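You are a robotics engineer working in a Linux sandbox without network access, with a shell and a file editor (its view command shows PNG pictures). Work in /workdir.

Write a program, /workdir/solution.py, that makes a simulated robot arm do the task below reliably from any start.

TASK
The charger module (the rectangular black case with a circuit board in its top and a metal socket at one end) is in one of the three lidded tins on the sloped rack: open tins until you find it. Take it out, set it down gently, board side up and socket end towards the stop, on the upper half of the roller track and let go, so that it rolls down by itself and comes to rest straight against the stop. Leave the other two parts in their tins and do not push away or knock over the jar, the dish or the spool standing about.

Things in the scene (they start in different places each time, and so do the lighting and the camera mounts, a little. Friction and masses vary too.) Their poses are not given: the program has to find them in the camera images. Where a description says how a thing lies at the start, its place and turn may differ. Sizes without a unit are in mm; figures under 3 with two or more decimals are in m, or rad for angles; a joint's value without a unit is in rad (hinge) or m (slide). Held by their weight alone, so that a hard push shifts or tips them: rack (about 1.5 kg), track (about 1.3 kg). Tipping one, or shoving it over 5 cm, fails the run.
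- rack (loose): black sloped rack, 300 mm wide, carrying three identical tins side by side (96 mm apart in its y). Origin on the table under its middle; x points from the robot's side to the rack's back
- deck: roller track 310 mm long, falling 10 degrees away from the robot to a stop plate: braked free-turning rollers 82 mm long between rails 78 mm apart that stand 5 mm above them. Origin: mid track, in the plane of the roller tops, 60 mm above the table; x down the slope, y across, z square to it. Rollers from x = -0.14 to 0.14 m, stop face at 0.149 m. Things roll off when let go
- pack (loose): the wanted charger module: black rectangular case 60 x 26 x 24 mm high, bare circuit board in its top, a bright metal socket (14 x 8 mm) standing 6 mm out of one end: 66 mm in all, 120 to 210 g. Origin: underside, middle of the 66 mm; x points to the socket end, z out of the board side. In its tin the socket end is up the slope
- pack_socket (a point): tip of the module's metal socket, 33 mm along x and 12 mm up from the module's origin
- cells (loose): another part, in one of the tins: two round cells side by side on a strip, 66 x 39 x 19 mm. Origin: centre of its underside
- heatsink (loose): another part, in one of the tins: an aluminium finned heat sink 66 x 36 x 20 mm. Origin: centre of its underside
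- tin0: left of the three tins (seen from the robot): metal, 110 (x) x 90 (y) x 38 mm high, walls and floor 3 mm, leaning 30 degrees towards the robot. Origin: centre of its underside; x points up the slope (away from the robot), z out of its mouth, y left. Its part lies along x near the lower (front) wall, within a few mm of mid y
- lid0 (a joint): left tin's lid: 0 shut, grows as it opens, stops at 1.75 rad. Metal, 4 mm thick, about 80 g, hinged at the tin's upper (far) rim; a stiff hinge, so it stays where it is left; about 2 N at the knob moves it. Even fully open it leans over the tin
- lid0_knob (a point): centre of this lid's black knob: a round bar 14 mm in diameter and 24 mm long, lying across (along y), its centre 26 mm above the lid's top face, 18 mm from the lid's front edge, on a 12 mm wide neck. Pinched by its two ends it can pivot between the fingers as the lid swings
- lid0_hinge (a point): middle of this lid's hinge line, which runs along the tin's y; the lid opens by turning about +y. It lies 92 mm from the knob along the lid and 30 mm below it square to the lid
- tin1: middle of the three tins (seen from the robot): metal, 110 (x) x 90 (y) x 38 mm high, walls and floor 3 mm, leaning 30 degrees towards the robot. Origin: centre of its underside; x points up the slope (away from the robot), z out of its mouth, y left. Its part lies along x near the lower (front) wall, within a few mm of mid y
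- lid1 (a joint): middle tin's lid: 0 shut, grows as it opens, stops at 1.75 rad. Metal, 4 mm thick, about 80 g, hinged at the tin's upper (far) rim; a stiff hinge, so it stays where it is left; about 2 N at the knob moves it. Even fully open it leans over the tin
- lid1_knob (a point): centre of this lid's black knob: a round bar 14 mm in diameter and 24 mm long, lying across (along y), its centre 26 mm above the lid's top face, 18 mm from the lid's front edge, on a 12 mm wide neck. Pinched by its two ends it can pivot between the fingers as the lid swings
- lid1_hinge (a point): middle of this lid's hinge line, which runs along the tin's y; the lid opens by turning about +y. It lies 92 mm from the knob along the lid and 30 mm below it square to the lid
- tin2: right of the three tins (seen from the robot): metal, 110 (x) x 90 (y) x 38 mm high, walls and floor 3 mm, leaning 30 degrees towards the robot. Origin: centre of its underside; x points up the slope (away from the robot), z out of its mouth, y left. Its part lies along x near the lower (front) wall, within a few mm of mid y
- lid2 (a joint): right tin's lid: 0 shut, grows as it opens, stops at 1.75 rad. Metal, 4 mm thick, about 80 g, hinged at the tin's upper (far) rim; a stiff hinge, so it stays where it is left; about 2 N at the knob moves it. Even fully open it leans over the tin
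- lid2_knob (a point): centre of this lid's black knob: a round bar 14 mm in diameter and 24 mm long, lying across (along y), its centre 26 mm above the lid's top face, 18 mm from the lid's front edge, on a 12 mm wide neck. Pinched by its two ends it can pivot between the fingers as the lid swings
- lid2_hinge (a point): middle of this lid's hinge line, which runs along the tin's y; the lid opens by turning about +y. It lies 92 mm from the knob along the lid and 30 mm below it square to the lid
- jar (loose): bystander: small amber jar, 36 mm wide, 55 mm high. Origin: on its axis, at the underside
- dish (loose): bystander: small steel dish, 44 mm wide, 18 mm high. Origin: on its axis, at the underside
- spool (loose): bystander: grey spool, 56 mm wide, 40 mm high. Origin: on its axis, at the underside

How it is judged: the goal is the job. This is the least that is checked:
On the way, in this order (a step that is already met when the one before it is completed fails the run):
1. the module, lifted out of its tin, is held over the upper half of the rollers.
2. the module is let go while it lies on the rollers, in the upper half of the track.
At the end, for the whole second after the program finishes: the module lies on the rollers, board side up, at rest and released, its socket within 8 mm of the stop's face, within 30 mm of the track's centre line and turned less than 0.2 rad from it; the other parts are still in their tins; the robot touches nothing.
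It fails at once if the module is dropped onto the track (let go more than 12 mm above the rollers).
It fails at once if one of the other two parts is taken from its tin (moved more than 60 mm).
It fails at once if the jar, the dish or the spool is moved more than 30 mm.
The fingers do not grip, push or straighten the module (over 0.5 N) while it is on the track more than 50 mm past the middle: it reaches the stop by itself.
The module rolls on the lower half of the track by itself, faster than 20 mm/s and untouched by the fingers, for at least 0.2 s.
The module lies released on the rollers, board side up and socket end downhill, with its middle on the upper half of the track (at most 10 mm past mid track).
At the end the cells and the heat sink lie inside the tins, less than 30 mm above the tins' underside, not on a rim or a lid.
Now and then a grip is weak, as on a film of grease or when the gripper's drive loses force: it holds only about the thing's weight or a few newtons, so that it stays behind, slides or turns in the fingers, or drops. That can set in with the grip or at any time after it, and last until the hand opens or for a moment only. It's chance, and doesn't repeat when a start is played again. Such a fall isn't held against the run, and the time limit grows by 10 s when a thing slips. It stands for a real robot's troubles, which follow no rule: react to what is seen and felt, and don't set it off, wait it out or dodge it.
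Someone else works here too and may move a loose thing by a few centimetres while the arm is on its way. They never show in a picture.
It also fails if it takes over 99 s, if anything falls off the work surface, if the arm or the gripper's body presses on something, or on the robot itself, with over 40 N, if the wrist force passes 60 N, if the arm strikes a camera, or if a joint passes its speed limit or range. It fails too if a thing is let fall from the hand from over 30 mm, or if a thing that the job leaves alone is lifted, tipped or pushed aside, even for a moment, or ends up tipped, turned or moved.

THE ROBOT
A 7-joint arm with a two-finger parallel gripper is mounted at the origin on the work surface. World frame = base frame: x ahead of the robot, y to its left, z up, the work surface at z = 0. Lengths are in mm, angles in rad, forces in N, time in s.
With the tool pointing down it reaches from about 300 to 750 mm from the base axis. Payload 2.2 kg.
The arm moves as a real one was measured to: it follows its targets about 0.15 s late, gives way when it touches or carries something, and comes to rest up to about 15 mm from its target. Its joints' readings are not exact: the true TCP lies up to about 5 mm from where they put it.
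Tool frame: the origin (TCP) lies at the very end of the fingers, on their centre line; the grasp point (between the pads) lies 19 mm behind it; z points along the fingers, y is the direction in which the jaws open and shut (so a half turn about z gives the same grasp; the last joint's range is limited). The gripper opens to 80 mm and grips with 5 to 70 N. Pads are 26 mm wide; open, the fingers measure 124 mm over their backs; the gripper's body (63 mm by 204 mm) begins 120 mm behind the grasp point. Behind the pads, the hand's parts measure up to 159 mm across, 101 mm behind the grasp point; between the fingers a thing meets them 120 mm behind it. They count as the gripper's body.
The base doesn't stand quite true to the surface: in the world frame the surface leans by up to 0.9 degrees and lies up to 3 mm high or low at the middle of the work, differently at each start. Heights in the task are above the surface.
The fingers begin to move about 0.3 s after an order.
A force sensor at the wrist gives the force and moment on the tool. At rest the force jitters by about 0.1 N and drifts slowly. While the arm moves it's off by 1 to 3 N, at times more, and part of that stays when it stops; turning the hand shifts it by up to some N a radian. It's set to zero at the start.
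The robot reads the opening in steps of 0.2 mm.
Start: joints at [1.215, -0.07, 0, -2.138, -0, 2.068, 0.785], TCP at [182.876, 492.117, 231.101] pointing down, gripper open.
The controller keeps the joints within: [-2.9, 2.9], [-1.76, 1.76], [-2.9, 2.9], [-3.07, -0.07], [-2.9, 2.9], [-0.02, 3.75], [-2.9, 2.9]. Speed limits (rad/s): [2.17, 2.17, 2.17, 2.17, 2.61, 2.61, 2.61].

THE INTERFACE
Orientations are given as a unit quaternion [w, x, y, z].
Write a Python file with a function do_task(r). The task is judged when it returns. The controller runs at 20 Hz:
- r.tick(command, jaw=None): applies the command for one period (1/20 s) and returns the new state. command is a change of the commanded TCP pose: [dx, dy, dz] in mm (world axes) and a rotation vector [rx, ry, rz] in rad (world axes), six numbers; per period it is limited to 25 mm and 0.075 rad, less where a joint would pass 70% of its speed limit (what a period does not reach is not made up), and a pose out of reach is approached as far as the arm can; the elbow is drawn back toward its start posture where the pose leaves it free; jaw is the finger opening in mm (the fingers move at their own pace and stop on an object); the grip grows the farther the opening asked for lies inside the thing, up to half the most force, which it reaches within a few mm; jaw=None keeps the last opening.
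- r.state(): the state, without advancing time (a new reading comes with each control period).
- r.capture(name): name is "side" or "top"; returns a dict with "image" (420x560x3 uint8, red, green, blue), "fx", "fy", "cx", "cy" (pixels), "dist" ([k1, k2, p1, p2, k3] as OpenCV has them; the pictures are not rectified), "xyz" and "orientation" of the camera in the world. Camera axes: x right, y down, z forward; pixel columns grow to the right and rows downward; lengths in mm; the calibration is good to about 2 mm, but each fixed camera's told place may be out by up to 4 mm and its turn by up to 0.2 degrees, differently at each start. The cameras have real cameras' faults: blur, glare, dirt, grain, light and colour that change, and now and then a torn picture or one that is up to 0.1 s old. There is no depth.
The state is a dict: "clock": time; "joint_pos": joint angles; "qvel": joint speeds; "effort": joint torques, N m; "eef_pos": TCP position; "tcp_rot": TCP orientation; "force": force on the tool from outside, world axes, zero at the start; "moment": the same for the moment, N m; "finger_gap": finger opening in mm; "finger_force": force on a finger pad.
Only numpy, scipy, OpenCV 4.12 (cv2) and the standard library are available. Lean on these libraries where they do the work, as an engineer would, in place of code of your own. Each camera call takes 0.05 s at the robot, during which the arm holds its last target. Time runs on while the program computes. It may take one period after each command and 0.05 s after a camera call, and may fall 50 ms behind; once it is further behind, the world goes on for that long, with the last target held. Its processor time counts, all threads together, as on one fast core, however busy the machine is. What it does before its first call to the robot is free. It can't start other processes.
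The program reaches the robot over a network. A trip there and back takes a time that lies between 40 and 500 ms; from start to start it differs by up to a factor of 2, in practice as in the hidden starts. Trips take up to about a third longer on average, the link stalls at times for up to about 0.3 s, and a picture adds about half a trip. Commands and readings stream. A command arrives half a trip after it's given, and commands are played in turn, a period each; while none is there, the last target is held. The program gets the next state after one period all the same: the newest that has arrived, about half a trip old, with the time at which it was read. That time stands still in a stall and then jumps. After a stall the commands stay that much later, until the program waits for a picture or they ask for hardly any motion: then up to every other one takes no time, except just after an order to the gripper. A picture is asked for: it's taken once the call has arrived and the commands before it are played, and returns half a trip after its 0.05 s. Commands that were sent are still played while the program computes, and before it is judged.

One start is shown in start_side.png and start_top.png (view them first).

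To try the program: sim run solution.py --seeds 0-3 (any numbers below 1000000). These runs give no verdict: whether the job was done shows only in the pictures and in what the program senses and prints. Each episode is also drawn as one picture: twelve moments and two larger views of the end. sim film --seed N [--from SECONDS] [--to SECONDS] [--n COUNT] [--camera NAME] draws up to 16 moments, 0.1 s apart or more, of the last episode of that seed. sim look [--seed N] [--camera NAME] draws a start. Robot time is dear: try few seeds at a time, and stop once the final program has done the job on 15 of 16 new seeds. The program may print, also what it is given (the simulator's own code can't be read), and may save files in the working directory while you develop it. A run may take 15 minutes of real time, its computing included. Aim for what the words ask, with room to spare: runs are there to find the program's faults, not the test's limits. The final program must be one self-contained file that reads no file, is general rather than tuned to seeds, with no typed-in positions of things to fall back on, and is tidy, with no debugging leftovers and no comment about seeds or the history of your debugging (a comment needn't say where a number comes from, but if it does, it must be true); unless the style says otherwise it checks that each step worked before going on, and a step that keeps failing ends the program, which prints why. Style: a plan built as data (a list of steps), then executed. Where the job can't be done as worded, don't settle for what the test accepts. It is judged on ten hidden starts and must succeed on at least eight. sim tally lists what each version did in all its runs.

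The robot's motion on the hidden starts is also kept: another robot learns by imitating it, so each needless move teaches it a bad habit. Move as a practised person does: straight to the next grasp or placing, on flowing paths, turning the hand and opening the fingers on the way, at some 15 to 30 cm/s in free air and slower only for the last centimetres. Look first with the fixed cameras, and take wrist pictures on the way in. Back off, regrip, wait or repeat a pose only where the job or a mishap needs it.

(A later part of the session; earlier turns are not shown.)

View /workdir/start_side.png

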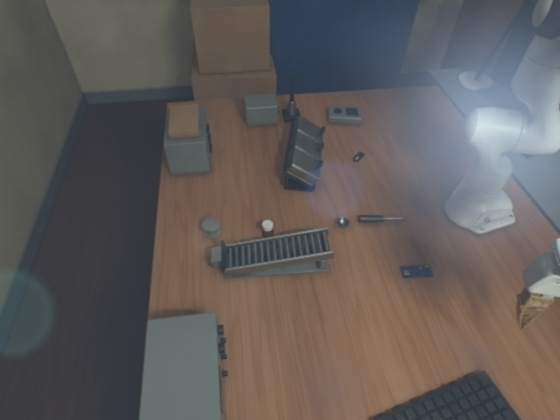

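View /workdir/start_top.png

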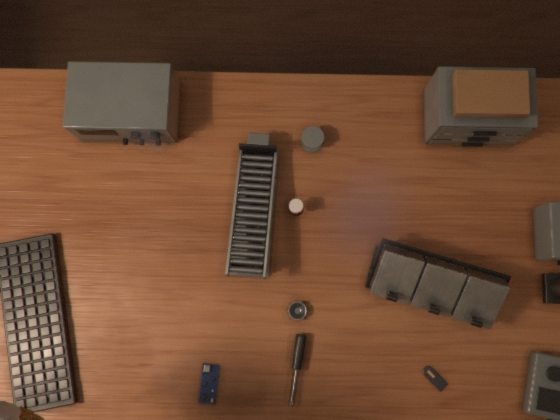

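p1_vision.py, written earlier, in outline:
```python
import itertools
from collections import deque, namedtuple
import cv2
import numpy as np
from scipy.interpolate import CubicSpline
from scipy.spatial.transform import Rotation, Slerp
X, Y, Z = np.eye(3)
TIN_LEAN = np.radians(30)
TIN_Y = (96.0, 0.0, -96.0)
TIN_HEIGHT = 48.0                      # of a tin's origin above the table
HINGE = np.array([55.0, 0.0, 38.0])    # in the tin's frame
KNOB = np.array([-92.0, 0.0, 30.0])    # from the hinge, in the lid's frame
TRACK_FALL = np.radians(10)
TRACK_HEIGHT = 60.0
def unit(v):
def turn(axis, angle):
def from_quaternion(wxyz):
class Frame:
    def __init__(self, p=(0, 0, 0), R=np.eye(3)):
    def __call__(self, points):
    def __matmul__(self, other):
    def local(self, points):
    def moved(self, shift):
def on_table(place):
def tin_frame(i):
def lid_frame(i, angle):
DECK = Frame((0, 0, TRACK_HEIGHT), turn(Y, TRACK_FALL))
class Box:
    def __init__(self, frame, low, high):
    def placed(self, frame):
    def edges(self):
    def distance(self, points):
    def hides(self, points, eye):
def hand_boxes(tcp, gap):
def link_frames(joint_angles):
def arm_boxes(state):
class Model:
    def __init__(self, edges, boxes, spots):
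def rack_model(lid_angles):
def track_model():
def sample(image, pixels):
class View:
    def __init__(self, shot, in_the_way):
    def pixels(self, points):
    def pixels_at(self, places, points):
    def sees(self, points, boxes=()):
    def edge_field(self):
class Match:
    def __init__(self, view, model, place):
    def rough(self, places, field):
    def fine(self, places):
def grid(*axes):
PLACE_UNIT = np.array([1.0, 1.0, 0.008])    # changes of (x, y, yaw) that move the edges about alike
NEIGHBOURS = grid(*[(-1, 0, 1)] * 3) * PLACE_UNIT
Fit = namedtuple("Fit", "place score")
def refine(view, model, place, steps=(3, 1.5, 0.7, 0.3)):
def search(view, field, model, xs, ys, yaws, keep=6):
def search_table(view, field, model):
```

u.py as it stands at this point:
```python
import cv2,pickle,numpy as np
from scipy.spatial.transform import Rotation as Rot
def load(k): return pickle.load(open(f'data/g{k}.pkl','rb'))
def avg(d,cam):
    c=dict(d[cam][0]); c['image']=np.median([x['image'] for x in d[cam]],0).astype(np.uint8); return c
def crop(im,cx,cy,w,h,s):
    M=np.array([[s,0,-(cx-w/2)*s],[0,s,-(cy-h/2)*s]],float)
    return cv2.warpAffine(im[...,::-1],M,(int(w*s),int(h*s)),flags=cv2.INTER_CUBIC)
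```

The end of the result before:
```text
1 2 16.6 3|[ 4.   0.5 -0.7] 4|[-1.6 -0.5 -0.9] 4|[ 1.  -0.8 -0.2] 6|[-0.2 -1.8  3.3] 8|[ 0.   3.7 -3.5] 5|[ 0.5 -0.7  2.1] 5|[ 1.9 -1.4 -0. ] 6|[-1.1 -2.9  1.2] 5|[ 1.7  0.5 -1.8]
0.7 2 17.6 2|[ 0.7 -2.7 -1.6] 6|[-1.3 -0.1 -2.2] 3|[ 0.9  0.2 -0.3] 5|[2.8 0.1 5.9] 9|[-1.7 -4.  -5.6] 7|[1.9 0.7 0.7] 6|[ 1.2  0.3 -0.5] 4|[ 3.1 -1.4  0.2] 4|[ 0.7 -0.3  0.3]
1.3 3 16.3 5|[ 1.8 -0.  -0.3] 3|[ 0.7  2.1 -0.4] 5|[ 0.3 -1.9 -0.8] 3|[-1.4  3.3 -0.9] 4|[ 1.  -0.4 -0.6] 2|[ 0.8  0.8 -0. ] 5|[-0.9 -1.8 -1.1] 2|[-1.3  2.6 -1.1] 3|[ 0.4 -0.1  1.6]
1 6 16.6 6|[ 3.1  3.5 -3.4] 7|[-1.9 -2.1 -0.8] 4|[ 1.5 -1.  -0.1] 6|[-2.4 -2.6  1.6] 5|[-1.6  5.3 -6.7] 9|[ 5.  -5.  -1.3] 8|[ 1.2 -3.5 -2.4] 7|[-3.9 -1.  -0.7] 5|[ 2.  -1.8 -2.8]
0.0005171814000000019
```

```bash
cd /workdir; cat > logger.py <<'E'


import pickle, os, sys, traceback
_task = do_task
class _Proxy:
    def __init__(s, r): s.r=r; s.L=[]; s.shots=[]
    def state(s): return s.r.state()
    def tick(s, c, jaw=None):
        st=s.r.tick(c,jaw); f=sys._getframe(1); arm=f.f_locals.get('self'); names=[]
        while f is not None and len(names)<8: names.append(f.f_code.co_name); f=f.f_back
        s.L.append(dict(st,ref=arm.goal.p,refR=arm.goal.R,cmd=arm.command.p,cmdR=arm.command.R,trim=arm.trim.copy(),jaw=jaw,tag='/'.join([n for n in names[1:4]][::-1])))
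        return st
    def capture(s, n):
        c=s.r.capture(n); s.shots.append(dict(c,name=n,state=s.r.state(),k=len(s.L))); return c
def do_task(r):
    p=_Proxy(r)
    try: _task(p)
    finally:
        os.makedirs('logs',exist_ok=True); fn=f'logs/r{len(os.listdir("logs"))}.pkl'
        pickle.dump(dict(L=p.L,shots=p.shots),open(fn,'wb')); print('log',fn)
E
cat > e2.py <<'E'

def do_task(r):
    a=Arm(r);T,Sd=a.look('top'),a.look('side');m=rack_model([0,0,0]);f=search_table(T,T.edge_field(),m);b=search_near(Sd,m,f.place)
    pl=f.place+(b.place-f.place)*[.45,.2,.2];print(pl);F=on_table(pl)
    hand=lambda t:F.R@turn(Y,-np.radians(t))@np.diag([1.,-1,-1])
    e=lambda n:print(n,a.state['clock'],((a.tcp.p-a.goal.p)@F.R).round(1),(a.force@F.R).round(1),a.gap)
    for i in range(3):
        R=hand(10);kn=lambda t:(F@lid_frame(i,t))(KNOB)+R[:,2]*12;y=TIN_Y[i]
        pre=(Frame(kn(0)-R[:,2]*50,R),FAST)
        if i==0:
            a.move(pre,jaw=46);a.look('top');a.move((Frame(kn(0),R),90))
        else: a.move(pre,(Frame(kn(0),R),90))
        a.wait(.3,jaw=15,trim=True);e('at');a.wait(1,lambda:a.state['finger_force']>15);a.wait(.1);e('pinched')
        d=a.tcp.p-kn(0);a.stay()
        a.move(*[(Frame(kn(t)+d,R),120) for t in np.linspace(0,1.68,15)[1:]],trim=False);a.wait(1,lambda:a.gap>28,jaw=46);e('open')
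        a.move((Frame(F((5,y,240)),R),BRISK),(Frame(F((-60,y,240)),hand(14)),FAST),(Frame(F((-95,y,170)),hand(20)),FAST))
        a.look('top');a.look('side')
    a.look('top');a.look('top')
E
cat p1_vision.py p2_arm.py e2.py logger.py > ex.py; sim run ex.py --seeds 1-2;  sim run ex.py --seeds 4;  sim run ex.py --seeds 7
```

```text
seed 1: ran (24.3 s, 0.45 s of it while the program computed)
  peaks (forces smoothed over 0.04 s; joint_speed as a share of its limit): {'wrist_N': 5.09, 'joint_speed': 0.56}
  printed:
    [ 4.9998e+02 -2.1092e+02  3.9088e-01]
    at 5.375 [-0.6 -0.8 -1.8] [-2.2  0.6 -0.4] 45.999
    pinched 5.875 [-0.4 -5.  -0.4] [-2.6 -1.9 -0.2] 21.033
    open 8.225 [-4.4 -0.1 -2.8] [-2.4  0.8 -0.5] 29.583000000000002
    at 11.7083 [ 0.8  0.2 -3.9] [-2.2  0.1 -0.6] 45.999
    pinched 12.2083 [ 0.6 -1.2 -3.6] [-2.2  0.1 -0.2] 21.033
    open 14.5583 [-6.5 -3.9 -1.9] [-2.2  0.7 -0.5] 28.728
    at 18.05 [ 0.4 -0.4 -3.3] [-2.1  0.7 -0.2] 45.999
    pinched 18.55 [ 1.2 -1.2 -3.1] [-2.6  0.2 -0.3] 21.033
    open 20.9 [-4.9 -0.8 -3.7] [-2.9 -0.6 -0.8] 28.899
    log logs/r1.pkl
seed 2: ran (23.25 s, 0.45 s of it while the program computed)
  peaks (forces smoothed over 0.04 s; joint_speed as a share of its limit): {'wrist_N': 6.26, 'joint_speed': 0.39}
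  printed:
    [ 4.7509e+02  2.8168e+02 -2.3296e-01]
    at 4.1833 [-0.9 -0.9 -0.5] [-1.1 -1.   0.5] 45.999
    pinched 4.6833 [-1.  -1.8 -1.2] [-2.6 -3.8  5.1] 21.033
    open 7.0333 [-6.4 -1.7 -1.1] [-1.3 -0.6  0.1] 29.583000000000002
    at 10.4917 [ 1.2 -0.9  1.3] [-1.2 -1.2 -0.3] 45.999
    pinched 10.9917 [1.4 0.3 1.5] [-0.3 -0.5 -0.2] 21.033
    open 13.3417 [-5.8 -3.7  0.2] [-0.8 -0.9 -0.4] 29.583000000000002
    at 16.75 [ 0.4 -0.5 -0.4] [-1.1 -1.1  0. ] 45.999
    pinched 17.25 [ 0.4  0.3 -0.2] [-1.1 -0.3 -0.4] 21.033
    open 19.75 [-6.5 -2.5 -2. ] [-1.3 -0.8 -0.1] 28.899
    log logs/r0.pkl
seed 1 drawn, picture: /workdir/pics/film_13_1.png
seed 2 drawn, picture: /workdir/pics/film_13_2.png
2 run
seed 4: ran (24.27 s, 0.47 s of it while the program computed)
  peaks (forces smoothed over 0.04 s; joint_speed as a share of its limit): {'wrist_N': 5.59, 'joint_speed': 0.57}
  printed:
    [5.90615e+02 3.03060e+02 3.46880e-01]
    at 4.2417 [ 0.7  1.1 -0.7] [ 0.4  1.1 -0.3] 45.999
    pinched 4.9417 [ 0.6 -0.5 -1.7] [0.  0.1 1.8] 21.033
    open 7.4917 [-9.8 -3.7 -3.3] [-0.   1.7 -0.3] 28.044000000000004
    at 11.25 [0.4 1.7 2.3] [ 0.4  1.7 -0.2] 45.999
    pinched 11.7583 [0.4 0.6 1.8] [0.6 0.2 0.4] 21.033
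    open 14.1583 [-7.7 -3.7  0.7] [ 0.9  1.6 -0.3] 30.267000000000003
    at 17.7 [1.2 1.8 1.5] [ 0.8  1.8 -0.2] 45.999
    pinched 18.25 [1.1 0.8 1.1] [0.2 0.3 0.5] 21.033
    open 20.65 [-7.3 -0.8 -2. ] [ 0.3  1.8 -0.1] 29.583000000000002
    log logs/r2.pkl
seed 4 drawn, picture: /workdir/pics/film_14_4.png
1 run
seed 7: ran (25.12 s, 0.47 s of it while the program computed)
  peaks (forces smoothed over 0.04 s; joint_speed as a share of its limit): {'wrist_N': 5.25, 'joint_speed': 0.52}
  printed:
    [ 5.23565e+02 -2.20740e+02 -4.76800e-01]
    at 5.4 [-0.7 -0.3 -0.2] [-0.1 -2.1  0.2] 45.999
    pinched 5.9083 [-0.5 -1.7 -0.6] [-0.6 -3.2  2.2] 21.033
    open 8.25 [-5.5 -3.8 -2.4] [ 0.1 -2.5 -0.3] 28.044000000000004
    at 11.7583 [1.2 0.2 1.5] [ 0.4 -2.3  0.3] 45.999
    pinched 12.5 [-0.2  1.   0.6] [-0.4 -3.   0.8] 21.033
    open 15.1083 [-7.8 -5.4  0.4] [ 0.3 -2.3  0.6] 30.267000000000003
    at 18.8333 [ 1.5  1.2 -0.2] [ 0.3 -1.9  0.5] 45.999
    pinched 19.3333 [ 1.   0.6 -0.7] [ 0.2 -2.4  0.2] 21.033
    open 21.6833 [-7.5  0.4 -3.9] [ 0.1 -2.3  0.6] 28.044000000000004
    log logs/r3.pkl
seed 7 drawn, picture: /workdir/pics/film_15_7.png
1 run
```

```bash
cd /workdir; cat > a2.py <<'E'
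from p1_vision import *
from u import crop
import pickle
np.set_printoptions(precision=2,suppress=True,linewidth=200)
rows=[]
for k in range(4):
    d=pickle.load(open(f'logs/r{k}.pkl','rb'));S=d['shots'];V=[View(s,arm_boxes(s['state'])) for s in S]
    p=search_table(V[0],V[0].edge_field(),rack_model([0,0,0])).place
    for j,ang in ((2,[0,0,0]),(3,[1.6,0,0]),(5,[1.6,1.6,0]),(7,[1.6]*3)):
        f=search_near(V[j],rack_model(ang),p);print(k,j,f.place-p,round(f.score,2))
    c=V[-1].pixels(on_table(p)((0,0,90)));c2=V[-3].pixels(on_table(p)((0,0,120)))
    rows.append(np.hstack([crop(V[-1].image,*c,170,84,5),crop(V[-3].image,*c2,180,140,3)]))
cv2.imwrite('z.png',np.vstack(rows))
E
python3 a2.py
```

View /workdir/z.png

View /workdir/pics/film_14_4.png

```text
0 2 [0.3 0.  0. ] 0.5
0 3 [ 1.8   0.4  -0.02] 0.45
0 5 [ 1.1   0.   -0.02] 0.44
0 7 [ 6.3  -0.3   0.02] 0.42
1 2 [-0.3  0.3  0. ] 0.6
1 3 [ 2.7   5.   -0.05] 0.54
1 5 [ 2.6   4.9  -0.05] 0.53
1 7 [ 8.7 12.  -0. ] 0.53
2 2 [-0.3  0.   0. ] 0.57
2 3 [ 5.6  -0.7  -0.04] 0.48
2 5 [ 5.3   0.3  -0.04] 0.47
2 7 [10.2   4.2  -0.01] 0.45
3 2 [ 0.   -0.7  -0.01] 0.61
3 3 [ 6.7  -4.2  -0.06] 0.54
3 5 [ 7.1  -4.2  -0.06] 0.51
3 7 [20.3 -3.4 -0. ] 0.44
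```

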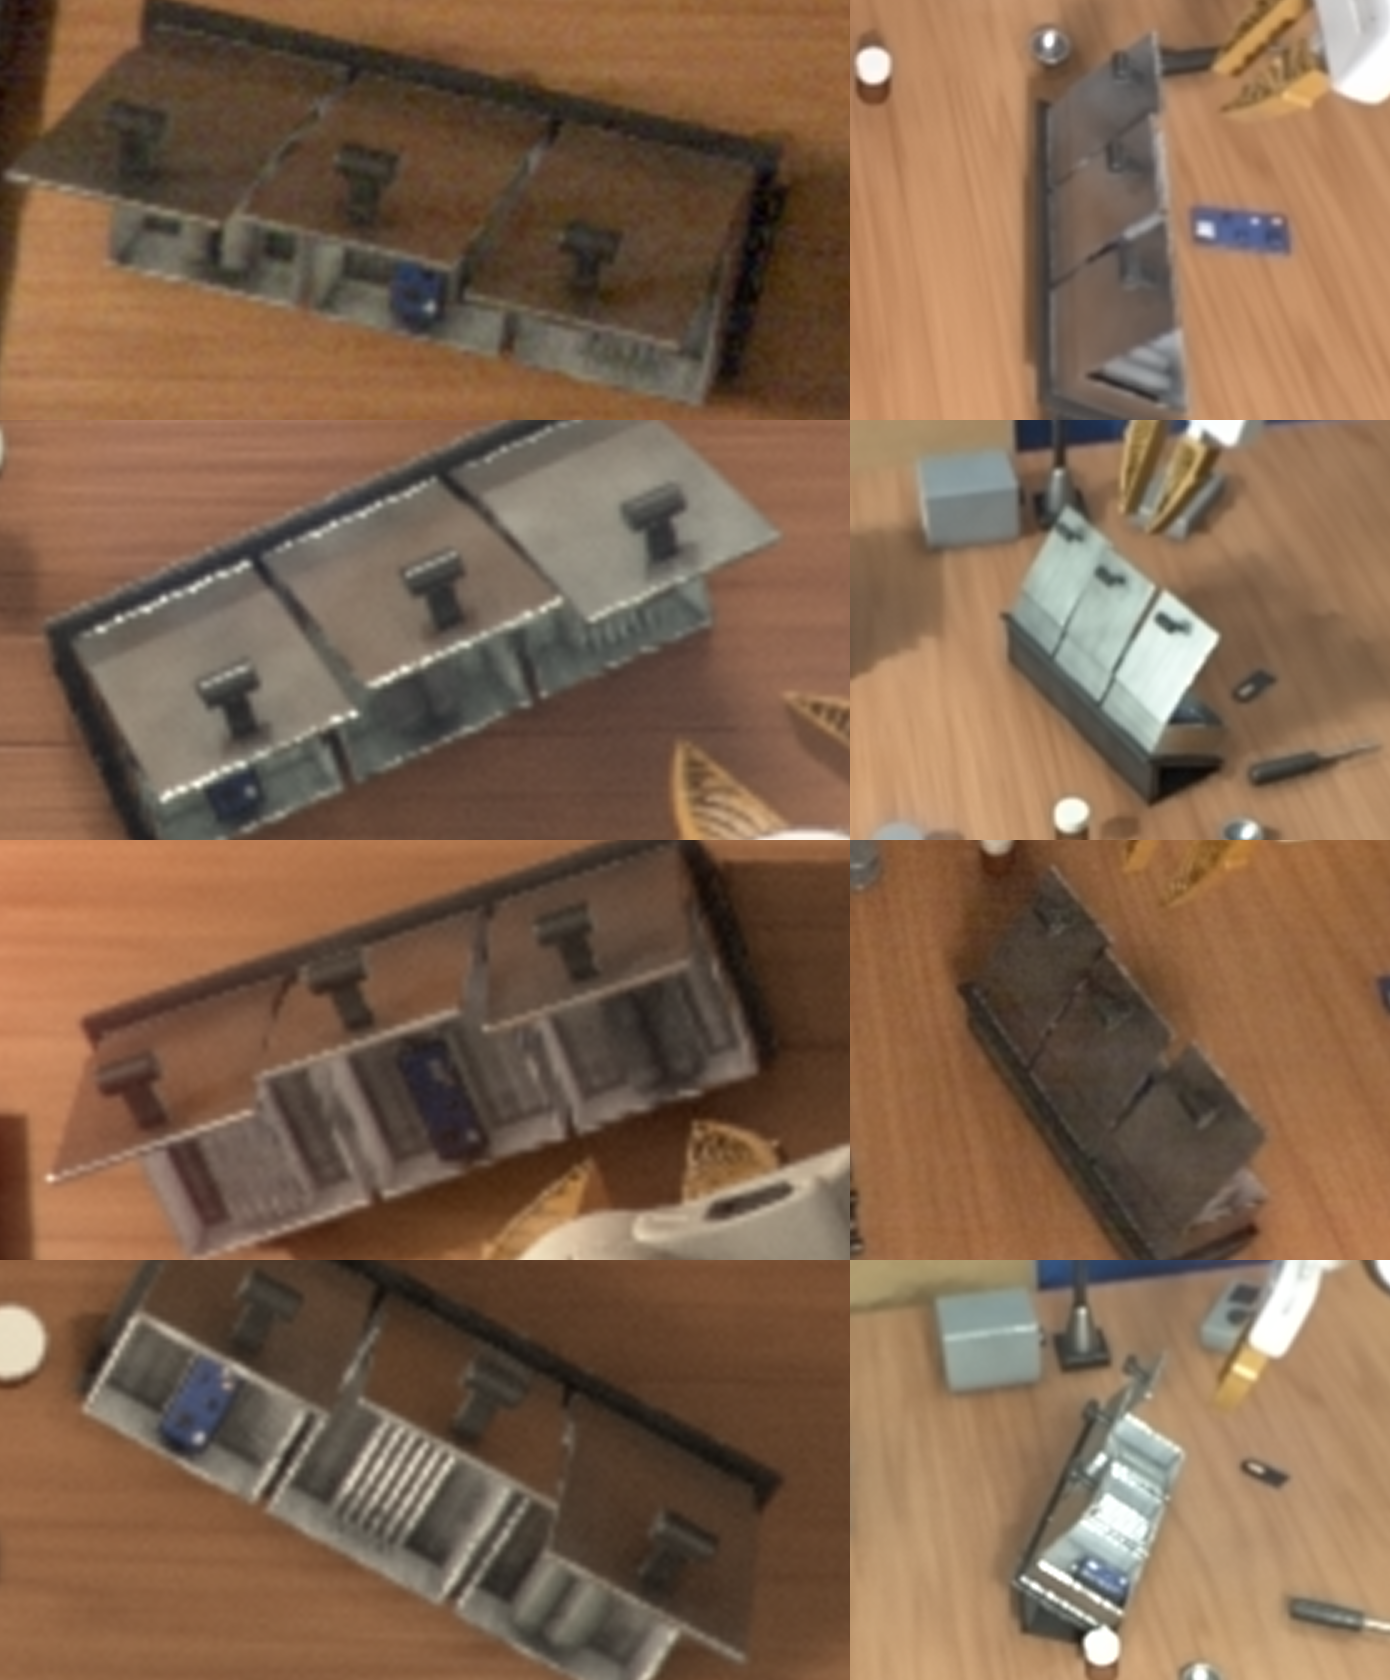

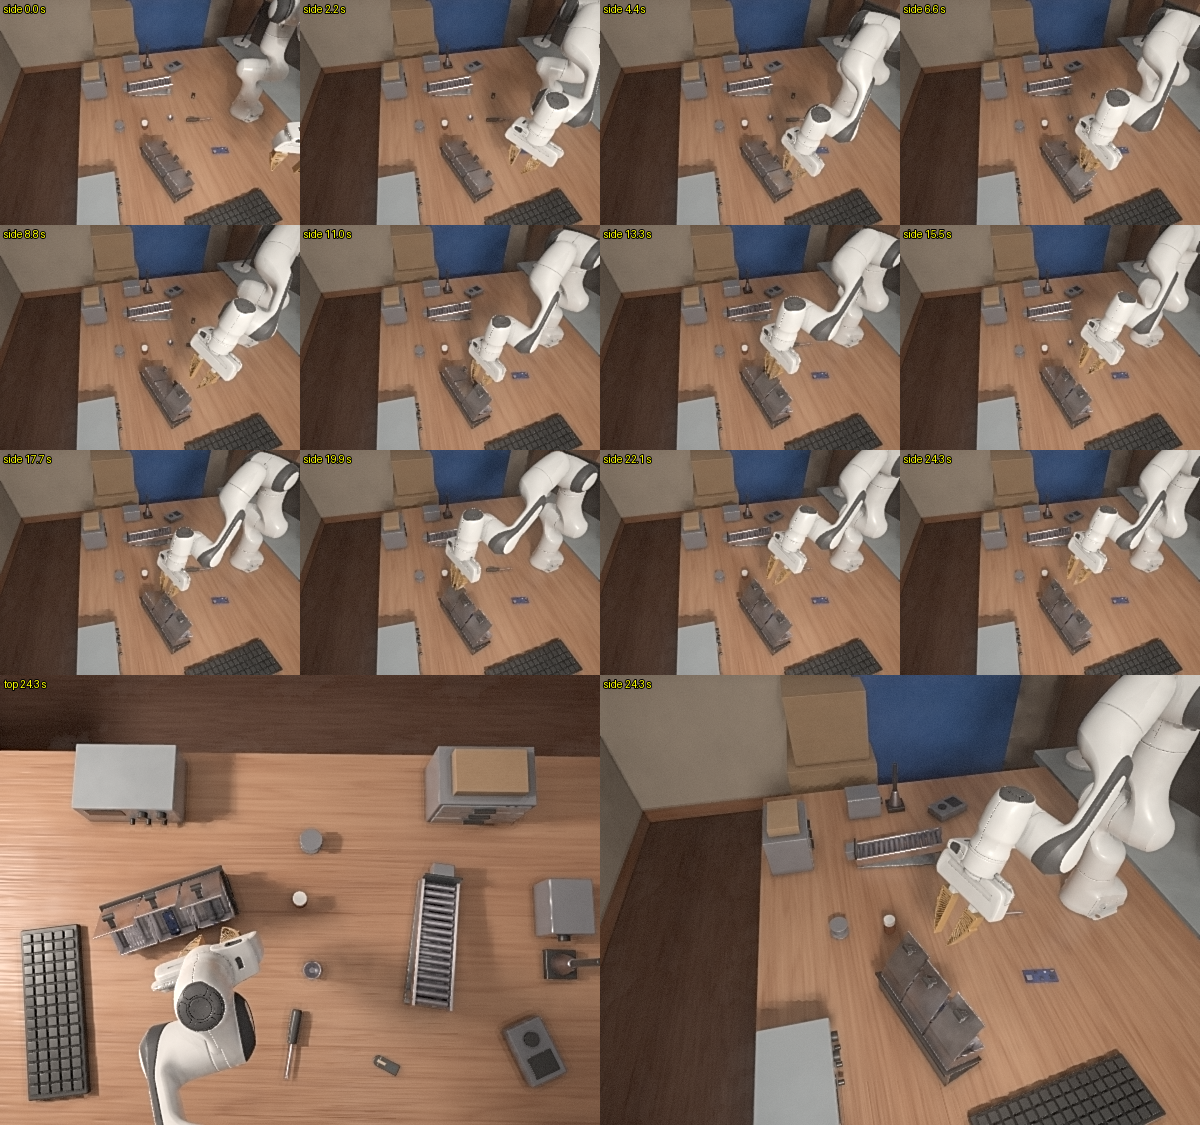

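```bash
cd /workdir; cat > a3.py <<'E'
from p1_vision import *
import pickle,sys
np.set_printoptions(precision=1,suppress=True,linewidth=200)
for k in (3,1):
    d=pickle.load(open(f'logs/r{k}.pkl','rb'));S=d['shots'];V=[View(s,arm_boxes(s['state'])) for s in S]
    p=search_table(V[0],V[0].edge_field(),rack_model([0,0,0])).place;F=on_table(p)
    L=d['L'];i0=[i for i,s in enumerate(L) if s['finger_force']>0][0];f0=L[i0-2]['force'];m0=L[i0-2]['moment']
    for s in L[i0-2:i0+60:2]:
        print('%.2f'%s['clock'],F.local(s['ref']),F.local(s['eef_pos']),'F',(s['force']-f0)@F.R,'M',(s['moment']-m0)@F.R*1000,s['finger_gap'].__round__(1),round(s['finger_force'],1))
    for j,i in ((3,0),(5,1),(7,2)):
        best=None
        for a in np.arange(1.1,1.8,.05):
            ang=[0,0,0] if i==0 else list(prev);ang[i]=a;f=search_near(V[j],rack_model(ang),p)
            if best is None or f.score>best[0]: best=(f.score,ang,f.place-p)
        prev=best[1];print(round(best[0],2),np.array(best[1])*100,best[2]*[1,1,100])
E
python3 a3.py
```

```text
5.60 [-62.   98.4  76.6] [-62.9  98.3  76.2] F [0. 0. 0.] M [0. 0. 0.] 39.0 0.0
5.70 [-62.   98.4  76.6] [-62.9  98.4  76.1] F [ 0.4 -0.1 -0.1] M [ 13.5 -13.9  -0.5] 29.4 0.0
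5.80 [-62.   98.4  76.6] [-62.5  96.8  76.1] F [ 0.4 -1.9  0.8] M [-648.4 -216.9  -61.3] 21.0 35.0
5.91 [-62.   98.4  76.6] [-62.5  96.8  76. ] F [-0.3 -1.4  2.2] M [-395.1   10.1  -55.4] 21.0 35.0
6.00 [-62.6  96.8  76.5] [-62.5  96.7  76. ] F [-0.4 -1.6  2.6] M [-477.4   51.   -49.3] 21.0 35.0
6.10 [-62.9  96.8  79.4] [-62.5  96.7  75.9] F [-1.  -1.4  3.6] M [-343.5  160.1  -37.7] 21.0 35.0
6.20 [-63.5  96.8  86.4] [-62.5  96.8  76.3] F [ 0.8 -0.6 -1.5] M [-270.1 -106.1   -5. ] 21.0 35.0
6.30 [-63.8  96.8  96.9] [-63.1  96.7  79.7] F [ 1.4 -1.9 -2.3] M [-350.3 -315.    31. ] 21.0 35.0
6.40 [-62.9  96.8 108.7] [-64.1  96.6  88.1] F [ 2.  -1.6 -3.5] M [-440.7 -110.   -53.7] 21.0 35.0
6.50 [-60.6  96.8 120.4] [-64.4  96.4  99.2] F [ 0.3 -1.7 -2.7] M [-460.3  203.5  -50.9] 21.0 35.0
6.60 [-56.9  96.7 131.7] [-63.4  96.1 110.1] F [ 0.8 -2.1 -3. ] M [-392.9  359.5  -52.1] 21.0 35.0
6.71 [-51.8  96.7 142.4] [-61.1  95.7 121.1] F [-0.9 -1.4 -3.9] M [-311.3  667.7  -55.3] 21.0 35.0
6.81 [-45.4  96.7 152.4] [-57.7  95.3 131.3] F [-2.1 -0.8 -2.5] M [  96.5 1036.5  -15.6] 21.0 35.0
6.90 [-37.8  96.7 161.6] [-53.   95.1 140.8] F [-2.4  0.5 -2.8] M [ 208.9 1042.    13.3] 21.0 35.0
7.00 [-29.1  96.7 169.8] [-46.1  94.8 151.2] F [-2.   1.  -2.7] M [409.2 990.3  53.7] 21.0 35.0
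7.10 [-19.5  96.7 176.8] [-38.1  94.4 161.3] F [-2.2  1.2 -1.9] M [425.8 841.1  46.8] 21.0 35.0
7.20 [ -9.1  96.6 182.6] [-29.9  94.1 169. ] F [-2.7  0.2 -1.4] M [ 306.5 1087.     0.3] 21.0 35.0
7.31 [  1.8  96.6 187. ] [-19.4  93.8 175.5] F [-2.6  0.7 -0.8] M [ 226.9 1112.4  -57.1] 21.0 35.0
7.40 [ 12.   96.6 190. ] [ -9.6  93.5 180. ] F [-2.8  0.4 -2. ] M [ 138.5 1154.2  -96.4] 21.0 35.0
7.50 [ 19.   96.6 191.6] [  1.1  93.2 184. ] F [-3.  -0.4 -0.7] M [  79.3 1092.2 -114.8] 21.0 35.0
7.60 [ 22.   96.6 192.2] [  9.4  93.  186.7] F [-2.4  0.5  0.3] M [ -11.6 1033.5 -134.7] 21.0 35.0
7.70 [ 22.6  96.6 192.3] [ 13.7  92.7 188.1] F [-2.3 -0.2 -0.3] M [ -55.3  985.4 -110.4] 21.0 35.0
7.80 [ 22.6  96.6 192.3] [ 15.   92.6 188.5] F [-2.3 -0.1 -0.6] M [ -56.3 1001.  -116.9] 21.0 35.0
7.91 [ 22.6  96.6 192.3] [ 15.3  92.6 188.6] F [-2.7 -0.3 -1. ] M [-100.4 1070.7 -130.8] 21.0 35.0
8.00 [ 22.6  96.6 192.3] [ 15.5  92.6 188.7] F [-2.9 -0.7 -0.6] M [-116.2 1088.1 -123.6] 21.0 35.0
8.10 [ 22.6  96.6 192.3] [ 15.7  92.6 188.8] F [-2.7 -0.4 -0.8] M [-104.8 1072.2 -141.5] 21.0 35.0
8.20 [ 22.6  96.6 192.3] [ 16.   92.6 189. ] F [-0.9 -0.6 -1.5] M [-90.6 278.6 -25.1] 23.9 0.7
8.30 [ 22.6  96.6 192.4] [ 18.5  93.  191.1] F [ 0.6 -0.5  0.2] M [ 32.7 -84.7  -4.9] 32.7 0.0
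8.40 [ 22.   96.6 194. ] [ 20.1  93.4 192.5] F [ 0.4 -0.1  0.2] M [ 41.7 -61.9  10.3] 42.4 0.0
8.50 [ 20.3  96.8 199.4] [ 20.4  93.8 192.9] F [ 0.1 -0.4 -0.3] M [  5.  -10.3 -19. ] 45.5 0.0
8.60 [ 17.   97.2 209.5] [ 21.7  95.4 195.8] F [ 0.6 -0.3 -0.3] M [-26.4 -19.1 -16.7] 46.0 0.0
0.57 [150.   0.   0.] [ 6.4 -4.1 -6. ]
0.54 [150. 160.   0.] [ 6.8 -4.5 -6. ]
0.5 [150. 160. 140.] [19.9 -3.4 -0.3]
4.58 [-68.1  94.3  97. ] [-67.7  98.8 105.9] F [0. 0. 0.] M [0. 0. 0.] 46.0 0.0
4.67 [-66.6  94.3  88.5] [-66.8  98.4  97.2] F [-0.8 -0.4 -0.9] M [-17.3  -0.1 -30.1] 46.0 0.2
4.78 [-65.4  94.3  81.7] [-65.5  97.   89.3] F [-0.5 -0.  -0.3] M [-23.4 -10.  -23.3] 46.0 0.0
4.87 [-64.7  94.3  77.9] [-64.9  96.3  82.5] F [-0.4  0.2 -1. ] M [-21.2  15.9 -23.3] 46.0 0.0
4.97 [-64.5  94.3  76.7] [-64.   95.7  77.2] F [-0.9 -0.  -0.9] M [  8.9  23.7 -33.8] 46.0 0.0
5.08 [-64.5  94.3  76.6] [-63.7  95.1  75.3] F [-0.8  0.6 -0.9] M [ -3.9  -3.1 -11.2] 46.0 0.0
5.17 [-64.5  94.3  76.6] [-64.1  94.5  74.8] F [-0.7  0.4 -0.3] M [  3.6  12.7 -11. ] 46.0 0.0
5.28 [-64.5  94.3  76.6] [-64.8  94.   74.7] F [-0.4  0.4 -0.4] M [  2.8 -11.1 -44.2] 46.0 0.0
5.38 [-64.5  94.3  76.6] [-65.1  93.5  74.8] F [-0.8  0.4 -0.7] M [-24.4 -11.7 -25.4] 46.0 0.0
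5.47 [-64.5  94.3  76.6] [-65.1  93.4  75.1] F [-0.9  0.4 -0.5] M [  0.5  -5.9 -35. ] 45.3 0.0
5.57 [-64.5  94.3  76.6] [-64.9  93.3  75.4] F [-0.3  0.4 -0.2] M [  1.5  -1.6 -25.4] 38.3 0.0
5.67 [-64.5  94.3  76.6] [-64.8  90.7  75.9] F [ 0.7 -3.3 -1.6] M [-1089.7  -255.   -201.6] 27.9 1.9
5.78 [-64.5  94.3  76.6] [-64.8  89.4  76.2] F [-1.3 -2.  -0.6] M [-717.8  128.9 -168.2] 21.0 35.0
5.88 [-64.5  94.3  76.6] [-64.9  89.4  76.2] F [-1.2 -2.1 -0.6] M [-597.3   54.7 -154.2] 21.0 35.0
5.97 [-64.9  89.4  76.6] [-64.8  89.3  76.2] F [-1.3 -1.7 -0.4] M [-550.4   82.9 -123.7] 21.0 35.0
6.08 [-65.3  89.4  79.6] [-64.9  89.1  76.4] F [ 0.7  1.3 -1. ] M [ 407.6 -397.1   74.7] 21.0 35.0
6.17 [-65.9  89.4  86.6] [-65.4  89.   77.1] F [ 1.9  0.1 -2.4] M [  -8.4 -758.5   15.2] 21.0 35.0
6.28 [-66.1  89.4  97.1] [-66.2  89.   82.5] F [ 0.4 -0.4 -3.8] M [-252.6  -48.   -26.8] 21.0 35.0
6.37 [-65.3  89.4 108.9] [-66.9  89.   90.8] F [-0.6  0.4 -5.1] M [-59.5 171.3  -1.6] 21.0 35.0
6.47 [-63.   89.4 120.5] [-66.6  88.9 102.8] F [ 0.6 -0.5 -5.1] M [-92.  154.6 -37.5] 21.0 35.0
6.58 [-59.2  89.4 131.8] [-65.1  88.8 113.8] F [-0.4  0.5 -4.1] M [-125.4  164.6  -46.1] 21.0 35.0
6.67 [-54.1  89.4 142.6] [-62.4  88.6 124.2] F [-0.9 -0.3 -4.6] M [-68.6 212.  -26.7] 21.0 35.0
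6.78 [-47.7  89.4 152.6] [-58.6  88.4 134.3] F [-0.8  0.7 -5.1] M [-56.2 293.7 -51.5] 21.0 35.0
6.88 [-40.1  89.4 161.8] [-53.7  88.3 143.8] F [-1.4 -0.4 -4.1] M [-117.3  653.4  -53. ] 21.0 35.0
6.97 [-31.5  89.4 169.9] [-47.3  88.2 153. ] F [-3.2 -0.5 -3.8] M [-414.2  913.1 -115.2] 21.0 35.0
7.08 [-21.9  89.4 177. ] [-38.8  88.1 162.8] F [-0.3 -1.2 -4.9] M [-508.8  266.1 -120.9] 21.0 35.0
7.17 [-11.5  89.4 182.7] [-31.   87.9 169.8] F [-2.6 -0.1 -4.1] M [-397.7  865.  -112.9] 21.0 35.0
7.28 [ -0.5  89.4 187.2] [-21.8  88.1 175.6] F [-3.6 -1.  -3.3] M [-151.4 1048.4  -74.7] 21.0 35.0
7.37 [  9.6  89.4 190.2] [-12.6  88.2 179.8] F [-4.4 -0.1 -1.8] M [-106.7 1064.9 -122.6] 21.0 35.0
7.47 [ 16.6  89.4 191.8] [ -1.3  88.3 183.8] F [-3.2 -0.3 -1.1] M [-187.6 1038.7 -152.4] 21.0 35.0
7.57 [ 19.7  89.4 192.4] [  6.4  88.3 186.1] F [-3.5 -0.7 -2.1] M [-293.2  984.3 -150.3] 21.0 35.0
0.58 [150.   0.   0.] [ 3.   4.9 -5.6]
0.56 [150. 160.   0.] [ 2.7  4.9 -5.6]
0.6 [150. 160. 145.] [10.2 12.3  0.4]
```

```bash
cd /workdir; cat > e3.py <<'E'

def do_task(r):
    a=Arm(r);T,Sd=a.look('top'),a.look('side');m=rack_model([0,0,0]);f=search_table(T,T.edge_field(),m);b=search_near(Sd,m,f.place)
    off=(b.place-f.place)*[.45,.2,.2];top=f.place;ang=[0,0,0]
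    for i in (0,2):
        F=on_table(top+off)
        hand=lambda t:F.R@turn(Y,-np.radians(t))@np.diag([1.,-1,-1])
        e=lambda n:print(n,a.state['clock'],((a.tcp.p-a.goal.p)@F.R).round(1),(a.force@F.R).round(1),a.gap,a.state['finger_force'])
        tilt=(lambda t:10) if i==0 else (lambda t:np.interp(t,[.95,1.72],[20,-24]))
        kn=lambda t:Frame((F@lid_frame(i,t))(KNOB)+hand(tilt(t))[:,2]*12,hand(tilt(t)));y=TIN_Y[i];R=kn(0).R
        a.move((kn(0).moved(-R[:,2]*50),FAST),(kn(0),90),jaw=46)
        a.wait(.3,jaw=22.8,trim=True);e('at');a.wait(1,lambda:a.gap<25);a.wait(.15);e('pinched')
        d=a.tcp.p-kn(0).p;a.stay()
        path=flowing_path(a.goal,[(kn(t).moved(d),120) for t in np.linspace(0,1.72,15)[1:]])
        for k,(g,h) in enumerate(zip(path,path[1:]+[None])): a.step(g,h,15 if i==2 and k==14 else None,False)
        a.wait(1,lambda:a.gap>28,jaw=46);e('open')
        a.move((Frame(F((5,y,240)),hand(tilt(1.7)/2+5)),BRISK),(Frame(F((-60,y,240)),hand(14)),FAST),(Frame(F((-95,y,170)),hand(20)),FAST))
        V=a.look('top');best=None
        for t in np.arange(1.4,1.8,.05):
            ang[i]=t;f=search_near(V,rack_model(ang),top)
            if best is None or f.score>best[0].score: best=f,t
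        ang[i]=best[1];print('angle',ang[i],'shift',(best[0].place-top).round(3));top=best[0].place
E
cat p1_vision.py p2_arm.py e3.py logger.py > ex.py; sim run ex.py --seeds 7;  sim run ex.py --seeds 1
cat > a3.py <<'E'
from p1_vision import *
import pickle,sys
np.set_printoptions(precision=1,suppress=True,linewidth=200)
for k in sys.argv[1:]:
    d=pickle.load(open(f'logs/r{k}.pkl','rb'));S=d['shots'];V=[View(s,arm_boxes(s['state'])) for s in S]
    p=search_table(V[0],V[0].edge_field(),rack_model([0,0,0])).place;F=on_table(p)
    L=d['L']
    for i0 in [i for i,s in enumerate(L) if s['finger_gap']<28<=L[i-1]['finger_gap']]:
      f0=L[i0-3]['force'];m0=L[i0-3]['moment'];print()
      for s in L[i0:i0+54:3]:
        print('%.2f'%s['clock'],F.local(s['ref']),F.local(s['eef_pos']),'F',(s['force']-f0)@F.R,'M',(s['moment']-m0)@F.R*1000,s['finger_gap'].__round__(1),round(s['finger_force'],1))
E
python3 a3.py 4
```

```text
seed 7: ran (19.32 s, 1.74 s of it while the program computed)
  peaks (forces smoothed over 0.04 s; joint_speed as a share of its limit): {'wrist_N': 6.98, 'joint_speed': 0.66}
  printed:
    at 4.7 [ 0.1  0.2 -0.1] [ 0.1 -1.7  0.4] 45.999 0.0
    pinched 5.2417 [ 0.3 -1.5 -0.6] [-0.4 -3.4  1.4] 22.914 3.6889011785387993
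    open 7.5917 [-2.9 -3.4  0.1] [-0.1 -1.8  0.6] 29.754 0.0
    angle 1.6500000000000001 shift [ 0.3   0.3  -0.01]
    at 11.875 [ 4.6 -0.3  0.5] [-0.4 -2.   0.2] 45.999 0.0
    pinched 12.6167 [ 2.6 -2.3 -2.1] [-0.3 -2.4  0.2] 22.914 3.6381763592362404
    open 15.3667 [-6.5 -2.2 -3.6] [ 1.  -2.2 -0.2] 31.122 0.0
    angle 1.6 shift [3.7   0.    0.014]
    log logs/r4.pkl
seed 7 drawn, picture: /workdir/pics/film_16_7.png
1 run
seed 1: ran (18.5 s, 1.72 s of it while the program computed)
  peaks (forces smoothed over 0.04 s; joint_speed as a share of its limit): {'wrist_N': 4.77, 'joint_speed': 0.63}
  printed:
    at 4.6833 [ 2.7  0.8 -2. ] [-2.1  0.5 -0.5] 45.999 0.0
    pinched 5.1833 [ 1.7 -5.1 -0.5] [-1.6 -2.5 -0. ] 22.914 3.5372423753142357
    open 7.525 [-0.2 -1.  -1. ] [-2.9  0.3 -0.3] 29.754 0.0
    angle 1.7000000000000002 shift [-1.2    1.5   -0.012]
    at 11.8167 [ 1.8 -1.6  0.1] [-2.6  0.4 -0.8] 45.999 0.0
    pinched 12.3167 [ 2.4 -6.   0.3] [-3.1 -1.7 -0.5] 22.914 3.5481131449341774
    open 14.8167 [-1.6  0.9 -2.2] [-1.2  0.3  0. ] 28.899 0.0
    angle 1.6500000000000001 shift [0.0e+00 5.7e+00 4.0e-03]
    log logs/r5.pkl
seed 1 drawn, picture: /workdir/pics/film_17_1.png
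1 run

5.04 [-62.   98.4  76.6] [-62.   97.7  76.1] F [ 0.6 -1.7  0.3] M [-501.1 -151.1  -70.6] 25.3 0.7
5.19 [-62.   98.4  76.6] [-61.8  97.   76. ] F [ 0.2 -2.3  0.7] M [-552.9  -85.5  -95.5] 22.9 3.5
5.34 [-61.8  97.   76.5] [-61.7  97.   76. ] F [-0.1 -2.2  1.2] M [-497.7  -24.2  -75. ] 22.9 3.8
5.49 [-62.4  97.   82.4] [-61.7  96.9  76. ] F [-0.6 -1.   0.8] M [-240.1   67.8  -31.3] 22.9 3.8
5.64 [-63.  97.  97.] [-62.4  97.   80.1] F [ 1.5 -1.3 -3.1] M [-417.8 -190.3  -66.4] 22.9 3.8
5.80 [-61.1  97.  114.6] [-63.8  96.8  95.5] F [-0.4 -2.7 -2.6] M [-631.2   34.4  -93.2] 22.9 3.8
5.94 [-56.1  97.  131.7] [-62.5  96.4 112.2] F [-0.7 -3.1 -3.2] M [-595.1  173.1  -81.7] 22.9 3.8
6.09 [-47.9  96.9 147.6] [-58.3  95.8 128.2] F [-1.2 -2.1 -2.3] M [-456.7  464.9  -57.9] 22.9 3.8
6.24 [-37.   96.9 161.7] [-51.1  95.2 143.7] F [-3.3 -0.  -0.9] M [-46.3 791.9   5.3] 22.9 3.8
6.39 [-23.6  96.9 173.5] [-40.4  94.6 159.3] F [-0.5  0.7 -2.1] M [193.6 280.   61.1] 22.9 3.8
6.55 [ -8.3  96.9 182.6] [-26.5  94.1 172.5] F [-3.1 -0.   0.4] M [ 25.9 827.1  16.4] 22.9 3.8
6.69 [  8.2  96.8 188.7] [-12.6  93.7 181.5] F [-2.9 -0.4  0.6] M [-84.2 801.5  -8.3] 22.9 3.8
6.84 [ 21.7  96.8 191.8] [  4.4  93.3 188.7] F [-1.7 -1.1  1.4] M [-143.6  584.3   -9.9] 22.9 3.8
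6.99 [ 26.9  96.8 192.6] [ 18.1  93.1 192. ] F [-1.1 -1.5  2. ] M [-225.7  375.8  -43.8] 22.9 3.8
7.14 [ 27.2  96.8 192.6] [ 23.1  93.  192.8] F [-1.1 -1.   1.2] M [-257.9  334.3  -15. ] 22.9 3.8
7.29 [ 27.2  96.8 192.6] [ 23.7  93.  192.8] F [-1.4 -0.7  1. ] M [-246.8  380.5  -30.8] 22.9 3.8
7.44 [ 27.2  96.8 192.6] [ 24.1  93.  192.9] F [-1.5 -0.7  1.1] M [-279.8  369.8  -39.9] 22.9 3.8
7.59 [ 27.2  96.8 192.6] [ 24.4  93.4 192.7] F [-0.1 -0.   0. ] M [20.3 -5.7 18.4] 29.8 0.0

12.42 [-61.3 -92.6  77.1] [-58.4 -93.3  75.1] F [-0.7 -3.6  0.2] M [-1199.7   208.5  -432.5] 26.3 2.4
12.57 [-61.3 -92.6  77.1] [-58.6 -94.6  75.1] F [-0.9 -2.1  0. ] M [-636.3  133.9 -236.4] 23.1 3.3
12.72 [-58.7 -94.9  75.5] [-58.6 -94.8  75. ] F [-0.6 -0.8  0.2] M [-254.1   57.  -108.5] 22.9 3.8
12.87 [-59.4 -94.9  81.4] [-58.6 -94.8  75.1] F [-0.9 -0.8  0.1] M [-307.4   72.4 -127.3] 22.9 3.8
13.02 [-59.9 -94.8  96. ] [-58.6 -94.8  75. ] F [-0.3 -0.5  0. ] M [-252.1   69.5  -90.1] 22.9 3.8
13.17 [-58.1 -94.9 113.6] [-58.8 -95.2  75.8] F [ 0.6  1.8 -1.4] M [ 437.7 -161.6  144.7] 22.9 3.8
13.32 [-53.  -94.9 130.7] [-60.3 -95.2  86.2] F [ 1.2  0.3 -3.2] M [233.6  30.2  89.3] 22.9 3.8
13.47 [-44.9 -95.  146.6] [-60.8 -95.3 103. ] F [ 2.   0.1 -2.5] M [ 120.7 -317.5   21.5] 22.9 3.8
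13.62 [-35.  -95.1 160.1] [-57.6 -95.6 121.4] F [-1.   0.2 -1.7] M [-10.3 318.7  13.2] 22.9 3.8
13.77 [-25.  -95.3 170.5] [-52.3 -95.9 135.3] F [-2.4 -1.7 -1. ] M [-335.   781.4 -121.4] 22.9 3.8
13.92 [-14.6 -95.4 178.3] [-44.3 -96.3 150.2] F [ 0.4 -2.4 -4.5] M [-619.1   29.3 -202. ] 22.9 3.8
14.07 [ -3.3 -95.5 184.5] [-34.6 -96.6 163.7] F [-3.1 -1.5 -1.6] M [-259.9  687.4 -116.6] 21.0 35.0
14.22 [  8.6 -95.7 188.9] [-26.9 -97.5 168.1] F [-5.2 -1.6  2. ] M [-314.8  661.9   85.3] 21.0 35.0
14.38 [ 17.9 -95.8 191.3] [-16.4 -98.3 174.5] F [-3.5 -0.8  2.9] M [-225.   613.1  152.5] 21.0 35.0
14.52 [ 21.1 -95.8 191.9] [ -7.1 -98.9 180. ] F [-4.6 -0.8  4.3] M [-148.2  678.7  151.6] 21.0 35.0
14.67 [ 21.3 -95.8 191.9] [  1.7 -99.1 184.1] F [-2.7 -2.2  2.8] M [-538.4  -41.9  253. ] 21.0 35.0
14.82 [ 21.3 -95.8 191.9] [  8.  -99.4 186.5] F [-0.7 -2.4  3.7] M [-647.3 -361.2  349.3] 21.0 35.0
14.97 [ 21.3 -95.8 191.9] [ 12.  -99.5 187.6] F [-1.1 -3.   0.1] M [-514.3 -806.   356.3] 21.0 35.0
```

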